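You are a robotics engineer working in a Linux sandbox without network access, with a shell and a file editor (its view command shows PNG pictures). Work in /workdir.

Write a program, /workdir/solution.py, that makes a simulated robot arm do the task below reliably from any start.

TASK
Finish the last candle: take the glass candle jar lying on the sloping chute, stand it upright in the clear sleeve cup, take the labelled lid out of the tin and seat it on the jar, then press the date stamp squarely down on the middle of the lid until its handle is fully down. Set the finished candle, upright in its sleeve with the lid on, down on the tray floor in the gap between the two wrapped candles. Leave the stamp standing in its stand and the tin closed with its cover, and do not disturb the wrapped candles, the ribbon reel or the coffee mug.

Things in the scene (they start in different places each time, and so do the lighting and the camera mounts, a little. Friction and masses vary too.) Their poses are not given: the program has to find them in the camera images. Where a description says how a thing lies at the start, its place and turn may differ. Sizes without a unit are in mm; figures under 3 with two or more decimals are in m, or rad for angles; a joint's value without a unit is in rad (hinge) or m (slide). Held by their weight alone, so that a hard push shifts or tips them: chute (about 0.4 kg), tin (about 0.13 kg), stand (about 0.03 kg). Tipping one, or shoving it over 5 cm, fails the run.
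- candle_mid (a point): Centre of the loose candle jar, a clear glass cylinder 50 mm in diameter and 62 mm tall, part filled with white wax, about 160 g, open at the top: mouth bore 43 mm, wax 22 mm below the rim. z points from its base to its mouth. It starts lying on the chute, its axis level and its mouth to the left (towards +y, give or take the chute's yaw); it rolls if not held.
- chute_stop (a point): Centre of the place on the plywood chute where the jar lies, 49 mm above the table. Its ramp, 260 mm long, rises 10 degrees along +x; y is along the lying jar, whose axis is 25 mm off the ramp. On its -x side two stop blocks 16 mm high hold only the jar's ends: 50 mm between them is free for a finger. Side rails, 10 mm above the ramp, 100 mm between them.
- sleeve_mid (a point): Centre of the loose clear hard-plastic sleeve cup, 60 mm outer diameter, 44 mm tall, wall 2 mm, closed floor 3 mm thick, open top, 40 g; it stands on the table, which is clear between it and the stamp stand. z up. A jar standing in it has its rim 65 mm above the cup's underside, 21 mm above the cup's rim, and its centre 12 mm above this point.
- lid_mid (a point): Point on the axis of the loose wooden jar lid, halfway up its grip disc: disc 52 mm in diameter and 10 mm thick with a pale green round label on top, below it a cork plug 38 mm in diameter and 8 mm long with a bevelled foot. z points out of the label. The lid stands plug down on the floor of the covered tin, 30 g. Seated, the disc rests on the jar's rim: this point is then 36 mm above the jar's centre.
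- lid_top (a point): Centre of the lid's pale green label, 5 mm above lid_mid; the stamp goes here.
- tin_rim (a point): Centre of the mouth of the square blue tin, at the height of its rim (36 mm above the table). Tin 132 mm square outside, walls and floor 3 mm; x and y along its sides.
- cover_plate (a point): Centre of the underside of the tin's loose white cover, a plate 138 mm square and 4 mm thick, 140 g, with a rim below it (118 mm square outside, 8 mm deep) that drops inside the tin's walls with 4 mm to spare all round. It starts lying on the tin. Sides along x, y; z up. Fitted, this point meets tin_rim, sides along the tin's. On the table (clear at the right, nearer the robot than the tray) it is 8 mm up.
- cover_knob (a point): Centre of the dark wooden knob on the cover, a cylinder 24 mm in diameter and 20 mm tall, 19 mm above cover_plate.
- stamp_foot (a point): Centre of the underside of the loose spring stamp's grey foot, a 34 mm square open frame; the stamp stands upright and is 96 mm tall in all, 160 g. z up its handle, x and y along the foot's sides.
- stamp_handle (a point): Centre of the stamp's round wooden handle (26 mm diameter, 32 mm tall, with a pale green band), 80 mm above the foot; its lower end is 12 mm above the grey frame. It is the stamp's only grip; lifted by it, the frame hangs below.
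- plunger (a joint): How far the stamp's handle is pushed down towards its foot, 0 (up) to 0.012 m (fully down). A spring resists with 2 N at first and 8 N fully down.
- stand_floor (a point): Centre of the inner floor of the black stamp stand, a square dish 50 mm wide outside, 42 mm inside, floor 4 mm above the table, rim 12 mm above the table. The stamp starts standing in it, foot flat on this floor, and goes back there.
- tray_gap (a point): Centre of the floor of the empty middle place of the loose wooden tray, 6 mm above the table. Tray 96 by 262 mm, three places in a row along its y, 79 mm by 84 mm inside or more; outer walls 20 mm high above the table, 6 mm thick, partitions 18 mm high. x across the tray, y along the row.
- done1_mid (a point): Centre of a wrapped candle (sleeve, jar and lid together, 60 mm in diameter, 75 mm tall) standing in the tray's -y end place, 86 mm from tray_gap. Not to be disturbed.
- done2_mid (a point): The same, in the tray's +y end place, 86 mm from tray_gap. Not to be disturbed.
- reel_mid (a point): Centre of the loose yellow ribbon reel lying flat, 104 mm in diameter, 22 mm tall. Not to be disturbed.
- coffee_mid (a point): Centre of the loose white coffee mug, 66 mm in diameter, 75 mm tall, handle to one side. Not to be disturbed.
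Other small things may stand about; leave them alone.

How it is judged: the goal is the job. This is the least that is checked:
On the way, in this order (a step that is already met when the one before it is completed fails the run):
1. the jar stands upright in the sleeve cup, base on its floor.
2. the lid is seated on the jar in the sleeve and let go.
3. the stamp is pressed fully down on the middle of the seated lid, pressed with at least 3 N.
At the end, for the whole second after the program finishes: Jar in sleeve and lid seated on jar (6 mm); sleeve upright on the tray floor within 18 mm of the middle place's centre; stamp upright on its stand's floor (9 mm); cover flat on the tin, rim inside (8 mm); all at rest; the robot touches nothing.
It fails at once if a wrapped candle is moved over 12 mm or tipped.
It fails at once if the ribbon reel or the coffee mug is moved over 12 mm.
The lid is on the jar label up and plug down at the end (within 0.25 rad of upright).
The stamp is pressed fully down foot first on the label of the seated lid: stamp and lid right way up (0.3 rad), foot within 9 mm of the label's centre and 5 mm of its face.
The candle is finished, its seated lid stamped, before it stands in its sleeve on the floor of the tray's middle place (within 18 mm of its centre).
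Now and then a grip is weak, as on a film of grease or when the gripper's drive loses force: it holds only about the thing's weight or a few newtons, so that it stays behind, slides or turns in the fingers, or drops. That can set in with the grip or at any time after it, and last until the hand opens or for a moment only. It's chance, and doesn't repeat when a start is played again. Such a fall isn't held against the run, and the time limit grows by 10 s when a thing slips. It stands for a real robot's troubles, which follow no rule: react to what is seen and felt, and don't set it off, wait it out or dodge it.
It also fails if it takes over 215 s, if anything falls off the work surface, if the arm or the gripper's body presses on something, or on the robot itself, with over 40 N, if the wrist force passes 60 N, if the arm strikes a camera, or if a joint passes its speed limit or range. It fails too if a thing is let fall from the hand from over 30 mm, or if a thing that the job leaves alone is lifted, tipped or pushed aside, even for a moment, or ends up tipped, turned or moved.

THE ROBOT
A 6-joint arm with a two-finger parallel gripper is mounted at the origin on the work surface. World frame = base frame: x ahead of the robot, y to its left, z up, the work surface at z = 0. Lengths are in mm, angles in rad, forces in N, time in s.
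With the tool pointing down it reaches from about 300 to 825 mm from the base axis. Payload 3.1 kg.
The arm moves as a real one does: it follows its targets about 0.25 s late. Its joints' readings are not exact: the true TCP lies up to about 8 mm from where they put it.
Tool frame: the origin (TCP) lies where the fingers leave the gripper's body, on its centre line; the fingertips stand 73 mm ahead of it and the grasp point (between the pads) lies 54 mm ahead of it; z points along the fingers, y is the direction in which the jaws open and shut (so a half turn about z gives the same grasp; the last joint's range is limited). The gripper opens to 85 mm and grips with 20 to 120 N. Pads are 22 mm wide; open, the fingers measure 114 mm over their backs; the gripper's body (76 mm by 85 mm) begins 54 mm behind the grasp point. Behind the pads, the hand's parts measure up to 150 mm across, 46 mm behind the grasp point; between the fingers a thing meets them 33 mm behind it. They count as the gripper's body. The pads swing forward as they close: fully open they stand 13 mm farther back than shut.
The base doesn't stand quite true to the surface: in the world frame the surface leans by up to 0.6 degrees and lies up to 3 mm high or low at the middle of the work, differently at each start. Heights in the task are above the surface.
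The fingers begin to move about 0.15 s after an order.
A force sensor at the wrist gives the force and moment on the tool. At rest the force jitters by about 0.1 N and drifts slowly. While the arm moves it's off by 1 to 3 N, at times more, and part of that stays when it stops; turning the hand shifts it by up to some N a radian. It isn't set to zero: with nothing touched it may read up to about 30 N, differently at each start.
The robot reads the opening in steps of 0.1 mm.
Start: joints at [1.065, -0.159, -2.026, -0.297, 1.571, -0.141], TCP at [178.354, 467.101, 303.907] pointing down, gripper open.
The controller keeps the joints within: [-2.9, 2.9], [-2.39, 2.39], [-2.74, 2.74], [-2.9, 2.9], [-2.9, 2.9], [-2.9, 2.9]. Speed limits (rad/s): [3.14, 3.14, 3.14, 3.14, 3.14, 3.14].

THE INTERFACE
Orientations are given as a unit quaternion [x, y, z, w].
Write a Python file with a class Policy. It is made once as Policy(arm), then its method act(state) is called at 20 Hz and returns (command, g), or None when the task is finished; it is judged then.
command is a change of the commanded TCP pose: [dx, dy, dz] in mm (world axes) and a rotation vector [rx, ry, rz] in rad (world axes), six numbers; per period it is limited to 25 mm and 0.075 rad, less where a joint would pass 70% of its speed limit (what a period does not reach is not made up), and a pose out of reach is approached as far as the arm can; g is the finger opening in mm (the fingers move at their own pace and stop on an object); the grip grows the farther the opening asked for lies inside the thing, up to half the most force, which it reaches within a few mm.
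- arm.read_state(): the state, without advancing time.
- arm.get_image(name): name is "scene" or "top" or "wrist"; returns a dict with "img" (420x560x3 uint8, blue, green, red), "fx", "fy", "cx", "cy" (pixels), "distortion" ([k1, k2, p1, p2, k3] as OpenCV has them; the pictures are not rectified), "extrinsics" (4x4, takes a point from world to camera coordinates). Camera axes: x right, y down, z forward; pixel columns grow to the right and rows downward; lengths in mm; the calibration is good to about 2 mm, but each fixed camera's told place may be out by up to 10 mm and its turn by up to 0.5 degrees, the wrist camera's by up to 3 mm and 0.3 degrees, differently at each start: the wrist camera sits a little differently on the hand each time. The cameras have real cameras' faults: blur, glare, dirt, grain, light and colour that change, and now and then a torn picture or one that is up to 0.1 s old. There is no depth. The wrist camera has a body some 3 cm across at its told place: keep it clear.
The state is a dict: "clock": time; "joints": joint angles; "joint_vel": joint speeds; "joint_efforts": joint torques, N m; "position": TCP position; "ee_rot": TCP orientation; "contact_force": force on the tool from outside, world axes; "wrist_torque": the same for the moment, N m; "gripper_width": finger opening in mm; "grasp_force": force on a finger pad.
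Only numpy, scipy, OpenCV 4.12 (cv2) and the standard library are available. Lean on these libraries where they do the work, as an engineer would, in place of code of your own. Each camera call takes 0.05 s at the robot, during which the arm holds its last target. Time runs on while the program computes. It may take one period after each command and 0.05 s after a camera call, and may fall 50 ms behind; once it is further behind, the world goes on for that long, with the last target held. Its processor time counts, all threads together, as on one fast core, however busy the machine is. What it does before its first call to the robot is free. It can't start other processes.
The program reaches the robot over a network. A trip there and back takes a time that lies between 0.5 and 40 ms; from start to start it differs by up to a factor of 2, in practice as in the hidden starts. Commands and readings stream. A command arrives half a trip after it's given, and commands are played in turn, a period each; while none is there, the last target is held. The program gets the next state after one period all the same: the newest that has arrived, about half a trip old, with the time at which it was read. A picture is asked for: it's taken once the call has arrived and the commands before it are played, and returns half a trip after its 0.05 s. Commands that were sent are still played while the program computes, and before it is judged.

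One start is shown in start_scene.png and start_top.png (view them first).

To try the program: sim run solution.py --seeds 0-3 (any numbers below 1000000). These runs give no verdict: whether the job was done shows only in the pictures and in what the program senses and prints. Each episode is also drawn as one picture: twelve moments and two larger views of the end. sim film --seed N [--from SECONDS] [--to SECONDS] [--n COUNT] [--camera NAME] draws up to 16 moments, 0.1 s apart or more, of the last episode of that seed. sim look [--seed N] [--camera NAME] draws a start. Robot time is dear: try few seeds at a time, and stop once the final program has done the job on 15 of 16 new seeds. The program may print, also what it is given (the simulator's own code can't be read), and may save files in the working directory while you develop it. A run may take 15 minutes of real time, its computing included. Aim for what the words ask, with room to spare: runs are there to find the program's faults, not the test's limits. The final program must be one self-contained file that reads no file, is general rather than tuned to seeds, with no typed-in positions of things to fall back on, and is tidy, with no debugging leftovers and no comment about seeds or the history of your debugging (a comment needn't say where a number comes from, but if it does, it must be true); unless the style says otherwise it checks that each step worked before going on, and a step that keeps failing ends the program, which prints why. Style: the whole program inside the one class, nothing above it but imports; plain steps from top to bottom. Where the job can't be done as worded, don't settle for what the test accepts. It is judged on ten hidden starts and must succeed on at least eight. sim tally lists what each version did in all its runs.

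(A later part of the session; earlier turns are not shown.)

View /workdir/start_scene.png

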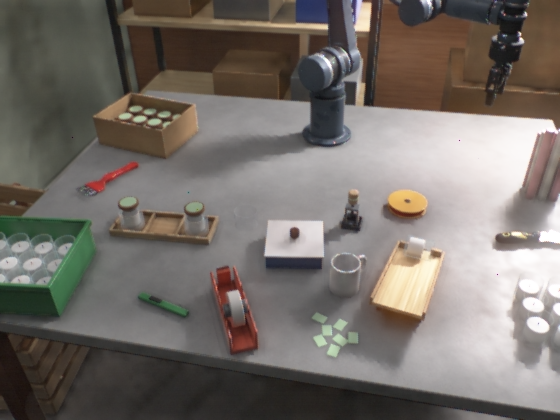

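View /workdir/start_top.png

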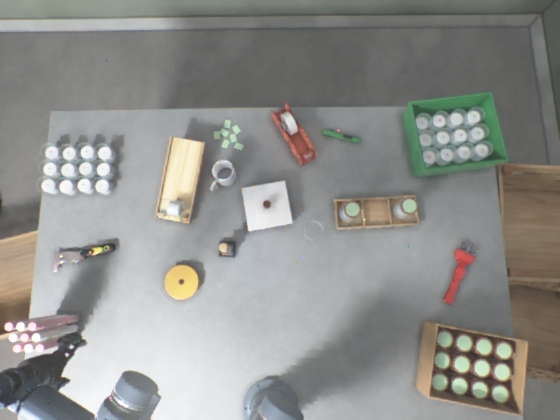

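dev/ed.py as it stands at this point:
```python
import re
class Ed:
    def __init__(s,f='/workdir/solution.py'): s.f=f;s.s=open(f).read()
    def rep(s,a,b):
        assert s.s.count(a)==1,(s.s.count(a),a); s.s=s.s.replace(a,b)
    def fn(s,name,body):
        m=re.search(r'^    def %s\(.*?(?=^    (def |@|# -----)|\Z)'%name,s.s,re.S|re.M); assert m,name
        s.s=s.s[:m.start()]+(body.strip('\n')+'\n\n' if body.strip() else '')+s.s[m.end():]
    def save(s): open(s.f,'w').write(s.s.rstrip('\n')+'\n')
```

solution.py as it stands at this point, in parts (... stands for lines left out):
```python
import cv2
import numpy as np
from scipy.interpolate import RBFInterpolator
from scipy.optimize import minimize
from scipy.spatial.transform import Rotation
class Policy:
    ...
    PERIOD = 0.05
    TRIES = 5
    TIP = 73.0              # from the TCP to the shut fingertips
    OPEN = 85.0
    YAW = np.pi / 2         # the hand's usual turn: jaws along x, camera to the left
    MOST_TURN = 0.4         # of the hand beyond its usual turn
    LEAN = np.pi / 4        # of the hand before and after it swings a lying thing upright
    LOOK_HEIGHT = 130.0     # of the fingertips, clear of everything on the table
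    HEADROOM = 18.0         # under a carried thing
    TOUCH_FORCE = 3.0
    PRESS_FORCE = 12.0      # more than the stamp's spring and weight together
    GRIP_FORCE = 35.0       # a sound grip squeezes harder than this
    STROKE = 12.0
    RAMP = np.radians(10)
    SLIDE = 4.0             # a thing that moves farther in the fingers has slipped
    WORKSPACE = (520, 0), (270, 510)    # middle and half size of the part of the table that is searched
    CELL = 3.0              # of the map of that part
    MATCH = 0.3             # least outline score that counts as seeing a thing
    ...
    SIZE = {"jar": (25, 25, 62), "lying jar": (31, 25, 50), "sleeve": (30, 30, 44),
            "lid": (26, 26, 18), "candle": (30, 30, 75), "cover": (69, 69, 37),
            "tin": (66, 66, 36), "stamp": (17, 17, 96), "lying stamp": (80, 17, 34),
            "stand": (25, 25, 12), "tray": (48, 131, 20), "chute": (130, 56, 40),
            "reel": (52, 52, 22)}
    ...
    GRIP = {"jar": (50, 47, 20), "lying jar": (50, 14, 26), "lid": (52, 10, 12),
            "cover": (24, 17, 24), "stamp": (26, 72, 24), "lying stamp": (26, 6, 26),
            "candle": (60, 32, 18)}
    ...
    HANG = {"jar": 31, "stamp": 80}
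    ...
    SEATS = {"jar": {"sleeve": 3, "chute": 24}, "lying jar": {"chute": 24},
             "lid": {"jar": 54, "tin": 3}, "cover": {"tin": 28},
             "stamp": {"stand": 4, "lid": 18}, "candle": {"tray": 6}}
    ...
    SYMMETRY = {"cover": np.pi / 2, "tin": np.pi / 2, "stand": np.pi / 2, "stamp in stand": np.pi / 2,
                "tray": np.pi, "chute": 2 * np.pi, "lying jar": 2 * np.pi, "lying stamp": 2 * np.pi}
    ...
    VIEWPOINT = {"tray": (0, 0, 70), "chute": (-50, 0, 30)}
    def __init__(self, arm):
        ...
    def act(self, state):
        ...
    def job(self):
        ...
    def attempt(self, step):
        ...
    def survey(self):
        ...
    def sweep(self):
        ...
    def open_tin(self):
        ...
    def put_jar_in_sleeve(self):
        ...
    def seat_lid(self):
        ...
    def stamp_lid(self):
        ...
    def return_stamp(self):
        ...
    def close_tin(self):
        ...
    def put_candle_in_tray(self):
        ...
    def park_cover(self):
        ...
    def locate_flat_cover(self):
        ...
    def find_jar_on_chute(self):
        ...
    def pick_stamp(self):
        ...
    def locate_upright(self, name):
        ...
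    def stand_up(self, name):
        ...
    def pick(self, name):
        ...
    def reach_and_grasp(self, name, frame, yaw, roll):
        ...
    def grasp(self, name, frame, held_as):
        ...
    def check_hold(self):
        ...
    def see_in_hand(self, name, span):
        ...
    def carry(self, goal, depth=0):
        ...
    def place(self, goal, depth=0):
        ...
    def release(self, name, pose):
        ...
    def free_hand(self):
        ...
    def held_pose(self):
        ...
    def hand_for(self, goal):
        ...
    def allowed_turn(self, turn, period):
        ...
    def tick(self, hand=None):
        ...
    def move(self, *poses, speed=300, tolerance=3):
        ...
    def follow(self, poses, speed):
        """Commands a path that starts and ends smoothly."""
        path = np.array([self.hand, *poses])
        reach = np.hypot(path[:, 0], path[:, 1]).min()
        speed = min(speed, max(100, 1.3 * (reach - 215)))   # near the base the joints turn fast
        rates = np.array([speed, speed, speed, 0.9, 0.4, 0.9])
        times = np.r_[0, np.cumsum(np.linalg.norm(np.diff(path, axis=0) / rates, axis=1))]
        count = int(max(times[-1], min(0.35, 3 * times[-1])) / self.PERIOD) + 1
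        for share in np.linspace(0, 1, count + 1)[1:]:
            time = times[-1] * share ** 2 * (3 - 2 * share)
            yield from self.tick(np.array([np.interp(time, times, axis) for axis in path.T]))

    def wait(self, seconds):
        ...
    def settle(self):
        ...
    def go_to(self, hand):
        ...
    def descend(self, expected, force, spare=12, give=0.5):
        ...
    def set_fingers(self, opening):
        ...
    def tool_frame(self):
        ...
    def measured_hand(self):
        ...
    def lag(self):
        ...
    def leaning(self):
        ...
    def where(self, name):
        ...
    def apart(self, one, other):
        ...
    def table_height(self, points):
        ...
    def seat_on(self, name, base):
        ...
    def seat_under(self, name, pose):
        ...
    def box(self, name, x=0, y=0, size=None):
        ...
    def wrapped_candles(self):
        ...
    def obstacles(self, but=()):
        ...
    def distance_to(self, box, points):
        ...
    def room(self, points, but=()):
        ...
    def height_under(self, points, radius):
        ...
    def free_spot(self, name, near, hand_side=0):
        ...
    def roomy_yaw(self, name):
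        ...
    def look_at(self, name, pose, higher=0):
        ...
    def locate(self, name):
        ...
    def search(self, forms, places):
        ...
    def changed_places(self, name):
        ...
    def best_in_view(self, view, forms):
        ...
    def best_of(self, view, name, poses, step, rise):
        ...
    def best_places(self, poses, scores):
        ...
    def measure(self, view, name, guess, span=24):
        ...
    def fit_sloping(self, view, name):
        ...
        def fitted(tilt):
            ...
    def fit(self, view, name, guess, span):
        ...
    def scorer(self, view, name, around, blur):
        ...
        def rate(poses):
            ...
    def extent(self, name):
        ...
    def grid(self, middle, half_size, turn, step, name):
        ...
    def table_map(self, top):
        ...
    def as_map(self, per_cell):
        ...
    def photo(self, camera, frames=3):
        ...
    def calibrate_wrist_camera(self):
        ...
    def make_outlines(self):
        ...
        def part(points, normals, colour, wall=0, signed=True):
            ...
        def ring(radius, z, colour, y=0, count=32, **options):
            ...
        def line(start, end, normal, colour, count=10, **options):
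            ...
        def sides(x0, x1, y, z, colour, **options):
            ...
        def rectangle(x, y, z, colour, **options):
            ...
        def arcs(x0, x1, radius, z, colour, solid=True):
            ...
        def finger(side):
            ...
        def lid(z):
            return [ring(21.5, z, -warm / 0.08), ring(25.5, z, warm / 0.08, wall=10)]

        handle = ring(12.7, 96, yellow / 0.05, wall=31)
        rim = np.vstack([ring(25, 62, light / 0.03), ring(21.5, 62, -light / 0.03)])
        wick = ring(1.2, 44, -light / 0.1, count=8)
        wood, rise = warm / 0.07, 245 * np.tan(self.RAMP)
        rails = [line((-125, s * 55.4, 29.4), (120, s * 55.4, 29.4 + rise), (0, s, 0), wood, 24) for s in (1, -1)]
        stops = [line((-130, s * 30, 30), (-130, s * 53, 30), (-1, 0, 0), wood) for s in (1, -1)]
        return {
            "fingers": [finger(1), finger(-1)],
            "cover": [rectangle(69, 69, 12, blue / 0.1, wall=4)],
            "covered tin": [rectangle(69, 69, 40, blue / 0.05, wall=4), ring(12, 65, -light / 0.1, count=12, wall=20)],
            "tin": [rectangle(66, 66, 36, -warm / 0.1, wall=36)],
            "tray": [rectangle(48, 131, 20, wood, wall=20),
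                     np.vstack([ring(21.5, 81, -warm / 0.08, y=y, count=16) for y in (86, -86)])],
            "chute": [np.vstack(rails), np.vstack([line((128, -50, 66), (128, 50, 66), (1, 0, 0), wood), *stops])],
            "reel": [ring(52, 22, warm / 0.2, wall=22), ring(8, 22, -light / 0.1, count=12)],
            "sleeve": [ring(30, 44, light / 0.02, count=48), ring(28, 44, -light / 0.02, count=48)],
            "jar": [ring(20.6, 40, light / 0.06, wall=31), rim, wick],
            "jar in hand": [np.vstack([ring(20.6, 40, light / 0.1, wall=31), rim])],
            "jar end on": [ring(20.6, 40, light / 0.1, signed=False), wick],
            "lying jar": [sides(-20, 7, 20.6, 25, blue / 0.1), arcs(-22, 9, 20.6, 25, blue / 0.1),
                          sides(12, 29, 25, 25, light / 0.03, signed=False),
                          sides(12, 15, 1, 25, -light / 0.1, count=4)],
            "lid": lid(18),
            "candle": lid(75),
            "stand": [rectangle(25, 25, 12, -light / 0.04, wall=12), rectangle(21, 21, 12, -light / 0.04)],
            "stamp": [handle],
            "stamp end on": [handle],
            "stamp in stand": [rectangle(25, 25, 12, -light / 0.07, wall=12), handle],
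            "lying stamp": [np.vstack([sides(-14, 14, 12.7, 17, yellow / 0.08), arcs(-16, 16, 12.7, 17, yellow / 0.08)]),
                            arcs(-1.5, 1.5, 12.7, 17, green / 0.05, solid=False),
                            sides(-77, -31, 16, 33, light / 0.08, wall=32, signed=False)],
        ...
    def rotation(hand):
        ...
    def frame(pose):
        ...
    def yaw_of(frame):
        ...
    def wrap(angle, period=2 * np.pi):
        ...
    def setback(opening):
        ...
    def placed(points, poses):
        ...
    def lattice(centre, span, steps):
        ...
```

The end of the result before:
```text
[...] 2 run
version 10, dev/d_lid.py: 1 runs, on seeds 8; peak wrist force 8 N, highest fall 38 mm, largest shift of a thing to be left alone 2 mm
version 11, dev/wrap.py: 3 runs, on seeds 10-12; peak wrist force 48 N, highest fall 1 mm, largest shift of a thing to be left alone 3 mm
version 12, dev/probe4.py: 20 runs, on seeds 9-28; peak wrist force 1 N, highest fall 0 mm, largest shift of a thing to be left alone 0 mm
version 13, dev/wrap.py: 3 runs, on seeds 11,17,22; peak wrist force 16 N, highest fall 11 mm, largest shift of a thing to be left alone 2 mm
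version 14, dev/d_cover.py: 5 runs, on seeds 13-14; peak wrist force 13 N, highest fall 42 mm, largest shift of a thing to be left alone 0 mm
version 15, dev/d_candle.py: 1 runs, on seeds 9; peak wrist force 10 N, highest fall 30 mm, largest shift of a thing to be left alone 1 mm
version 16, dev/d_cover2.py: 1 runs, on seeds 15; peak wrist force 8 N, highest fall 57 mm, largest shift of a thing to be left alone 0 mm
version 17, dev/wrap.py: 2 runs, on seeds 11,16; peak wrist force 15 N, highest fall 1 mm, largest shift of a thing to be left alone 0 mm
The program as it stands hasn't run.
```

```bash
cd /workdir/dev; cat > e.py <<'E'
from ed import *
e=Ed()
e.rep("reach = np.hypot(path[:, 0], path[:, 1]).min()","reach = np.hypot(*np.linspace(path[0, :2], path[-1, :2]).T).min()")
e.rep('''            "lying stamp": [np.vstack([sides(-14, 14, 12.7, 17, yellow / 0.08), arcs(-16, 16, 12.7, 17, yellow / 0.08)]),
''','''            "lying stamp": [np.vstack([sides(-14, 14, 12.7, 17, yellow / 0.08),
                                       arcs(-16, 16, 12.7, 17, yellow / 0.08)]),
''')
e.save()
E
python3 e.py; cd ..; md5sum solution.py; for s in 100-102 103-105; do sim run solution.py --seeds $s; done 2>&1 | tee dev/final.txt
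```

```text
3d6510d7417d38e074d7733365bc36f7  solution.py
seed 100: ran (116.29 s, 2.17 s of it while the program computed)
  peaks (forces smoothed over 0.04 s; joint_speed as a share of its limit): {'wrist_N': 15.2, 'joint_speed': 0.42}
  printed:
    The candle is finished.
seed 101: ran (147.51 s, 2.95 s of it while the program computed)
  peaks (forces smoothed over 0.04 s; joint_speed as a share of its limit): {'wrist_N': 15.27, 'joint_speed': 0.41}
  printed:
    20 s, open_tin: the cover is not held firmly: slid 0 mm
    The candle is finished.
seed 102: ran (118.66 s, 1.6 s of it while the program computed)
  peaks (forces smoothed over 0.04 s; joint_speed as a share of its limit): {'wrist_N': 16.0, 'joint_speed': 0.42}
  printed:
    The candle is finished.
seed 100 drawn, picture: /workdir/pics/film_65_100.png
seed 101 drawn, picture: /workdir/pics/film_65_101.png
seed 102 drawn, picture: /workdir/pics/film_65_102.png
3 run
seed 103: ran (141.05 s, 3.14 s of it while the program computed)
  peaks (forces smoothed over 0.04 s; joint_speed as a share of its limit): {'wrist_N': 17.36, 'joint_speed': 0.41}
  printed:
    98 s, close_tin: the cover is not held firmly: slid 12 mm
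    The candle is finished.
seed 104: ran (109.02 s, 2.28 s of it while the program computed)
  peaks (forces smoothed over 0.04 s; joint_speed as a share of its limit): {'wrist_N': 17.76, 'joint_speed': 0.47}
  printed:
    The candle is finished.
seed 105: ran (114.76 s, 2.63 s of it while the program computed)
  peaks (forces smoothed over 0.04 s; joint_speed as a share of its limit): {'wrist_N': 14.84, 'joint_speed': 0.41}
  printed:
    The candle is finished.
seed 103 drawn, picture: /workdir/pics/film_68_103.png
seed 104 drawn, picture: /workdir/pics/film_68_104.png
seed 105 drawn, picture: /workdir/pics/film_68_105.png
3 run
```

```bash
cd /workdir; cat > dev/ends.py <<'E'
import sys,glob,cv2,numpy as np
rows=[]
for s in sys.argv[1:]:
    i=cv2.imread(sorted(glob.glob('pics/film_*_%s.png'%s))[-1])
    w=cv2.resize(i[675:,:600],(400,300));t=cv2.resize(i[675+100:675+360,600+150:600+497],(400,300),interpolation=cv2.INTER_CUBIC);c=cv2.resize(i[450+50:450+200,920:1160],(480,300),interpolation=cv2.INTER_CUBIC)
    r=np.hstack([w,t,c]);cv2.putText(r,s,(410,25),0,.8,(0,255,255),2);rows.append(r)
cv2.imwrite('dev/a.png',np.vstack(rows))
E
python3 dev/ends.py 100 101 102 103 104 105; sim tally | tail -1
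```

View /workdir/dev/a.png

```text
version 18, solution.py as it stands: 6 runs, on seeds 100-105; peak wrist force 18 N, highest fall 1 mm, largest shift of a thing to be left alone 0 mm
```

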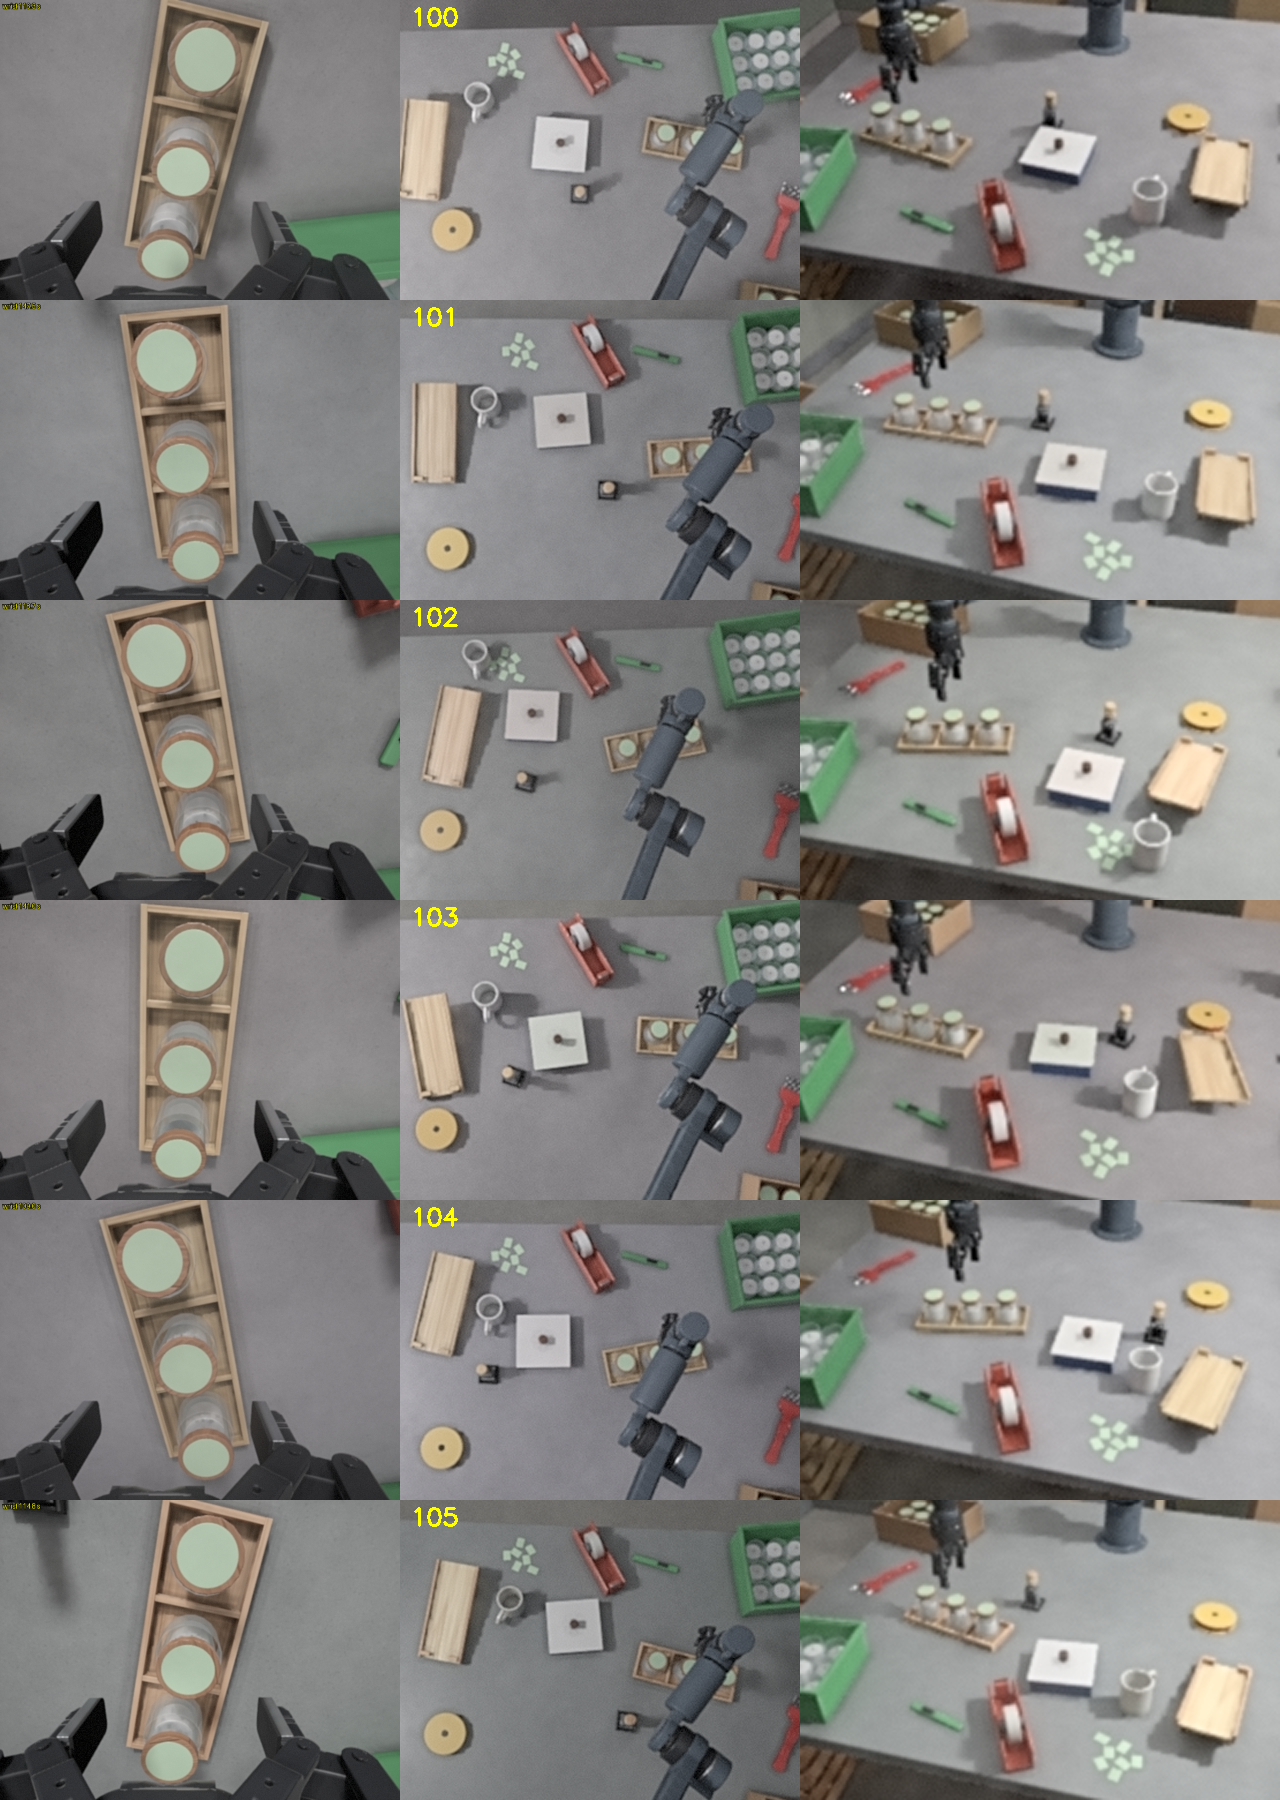

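Call bash:
```json
{"restart": true}
```

```bash
cd /workdir; md5sum solution.py; head -7 solution.py; grep -n -i -E "seed|debug|open\(|print" solution.py; sim tally | tail -1; timeout 690 sim run solution.py --seeds 106-108 2>&1 | tee -a dev/final.txt; python3 dev/ends.py 106 107 108; sim tally | tail -1
```

```text
3d6510d7417d38e074d7733365bc36f7  solution.py
import cv2
import numpy as np
from scipy.interpolate import RBFInterpolator
from scipy.optimize import minimize
from scipy.spatial.transform import Rotation


92:            print("The candle is finished.")
94:            print(f"Giving up: {why}")
102:                print(f"{self.state['clock']:.0f} s, {step.__name__}: {why}")
466:                print(f"While setting it aside: {why}")
version 18, solution.py as it stands: 6 runs, on seeds 100-105; peak wrist force 18 N, highest fall 1 mm, largest shift of a thing to be left alone 0 mm
seed 106: ran (112.24 s, 2.02 s of it while the program computed)
  peaks (forces smoothed over 0.04 s; joint_speed as a share of its limit): {'wrist_N': 15.77, 'joint_speed': 0.42}
  printed:
    The candle is finished.
seed 107: ran (125.12 s, 3.23 s of it while the program computed)
  peaks (forces smoothed over 0.04 s; joint_speed as a share of its limit): {'wrist_N': 17.68, 'joint_speed': 0.41}
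  printed:
    13 s, sweep: the sleeve or the stamp is nowhere to be seen
    The candle is finished.
seed 108: stopped at 50.29 s: the force at the wrist passed 60 N (50.29 s, 2.4 s of it while the program computed)
  peaks (forces smoothed over 0.04 s; joint_speed as a share of its limit): {'wrist_N': 61.46, 'joint_speed': 0.49}
  printed:
    31 s, put_jar_in_sleeve: the lying jar is not held firmly: slid 12 mm
seed 106 drawn, picture: /workdir/pics/film_71_106.png
seed 107 drawn, picture: /workdir/pics/film_71_107.png
seed 108 drawn, picture: /workdir/pics/film_71_108.png
3 run
version 18, solution.py as it stands: 9 runs, on seeds 100-108; peak wrist force 62 N, highest fall 1 mm, largest shift of a thing to be left alone 3 mm
```

```bash
cd /workdir; timeout 40 sim film --seed 108 --from 46.5 --to 50.3 --n 8 --camera wrist; cp $(ls -t pics/part_*_108.png | head -1) dev/b.png; python3 -c "
import cv2,numpy as np
a=cv2.imread('pics/film_71_108.png');b=cv2.imread('dev/b.png');cv2.imwrite('dev/b.png',np.vstack([a,b]))"
```

View /workdir/dev/b.png

View /workdir/dev/a.png

```text
picture: /workdir/pics/part_6_108.png
```

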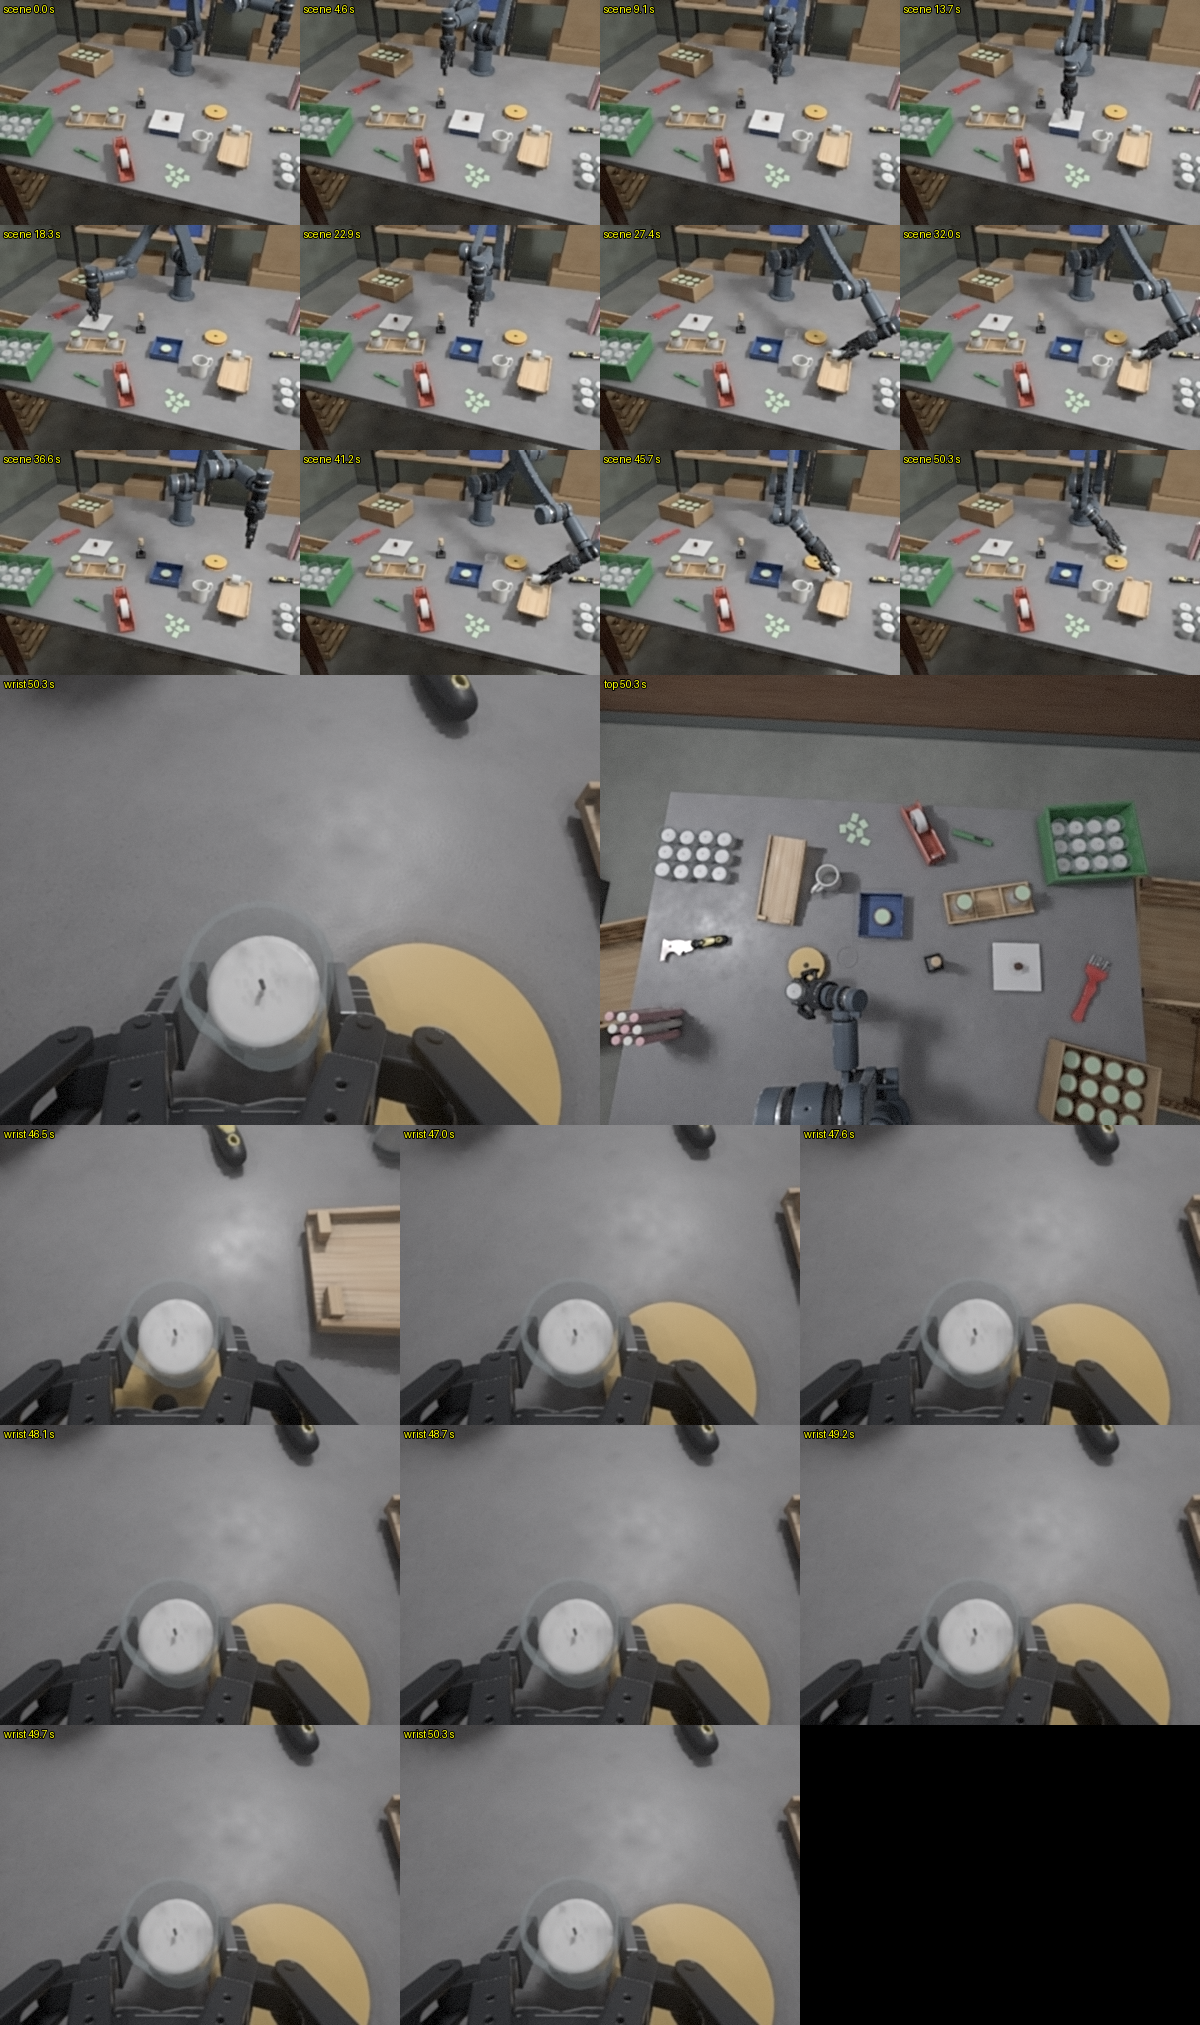

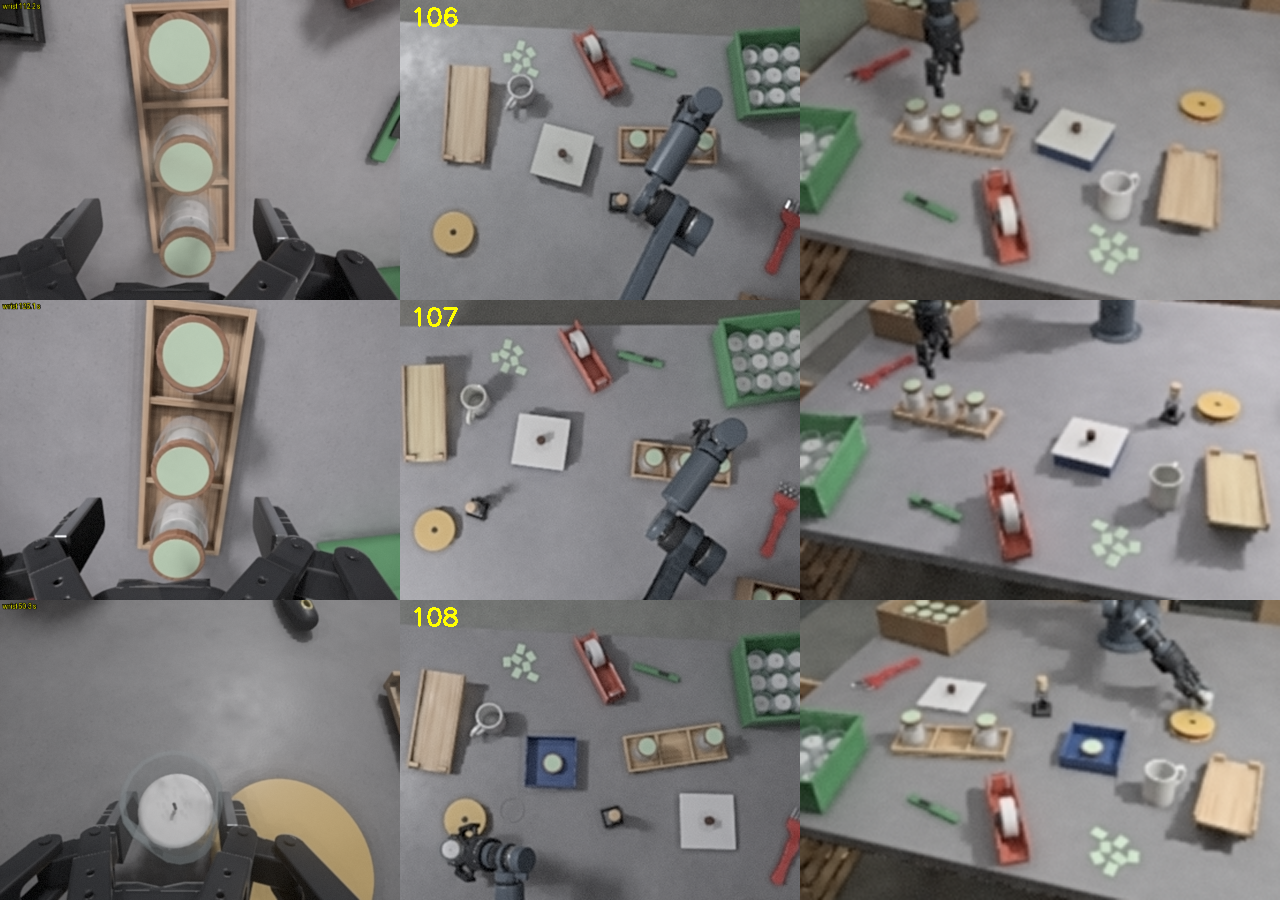

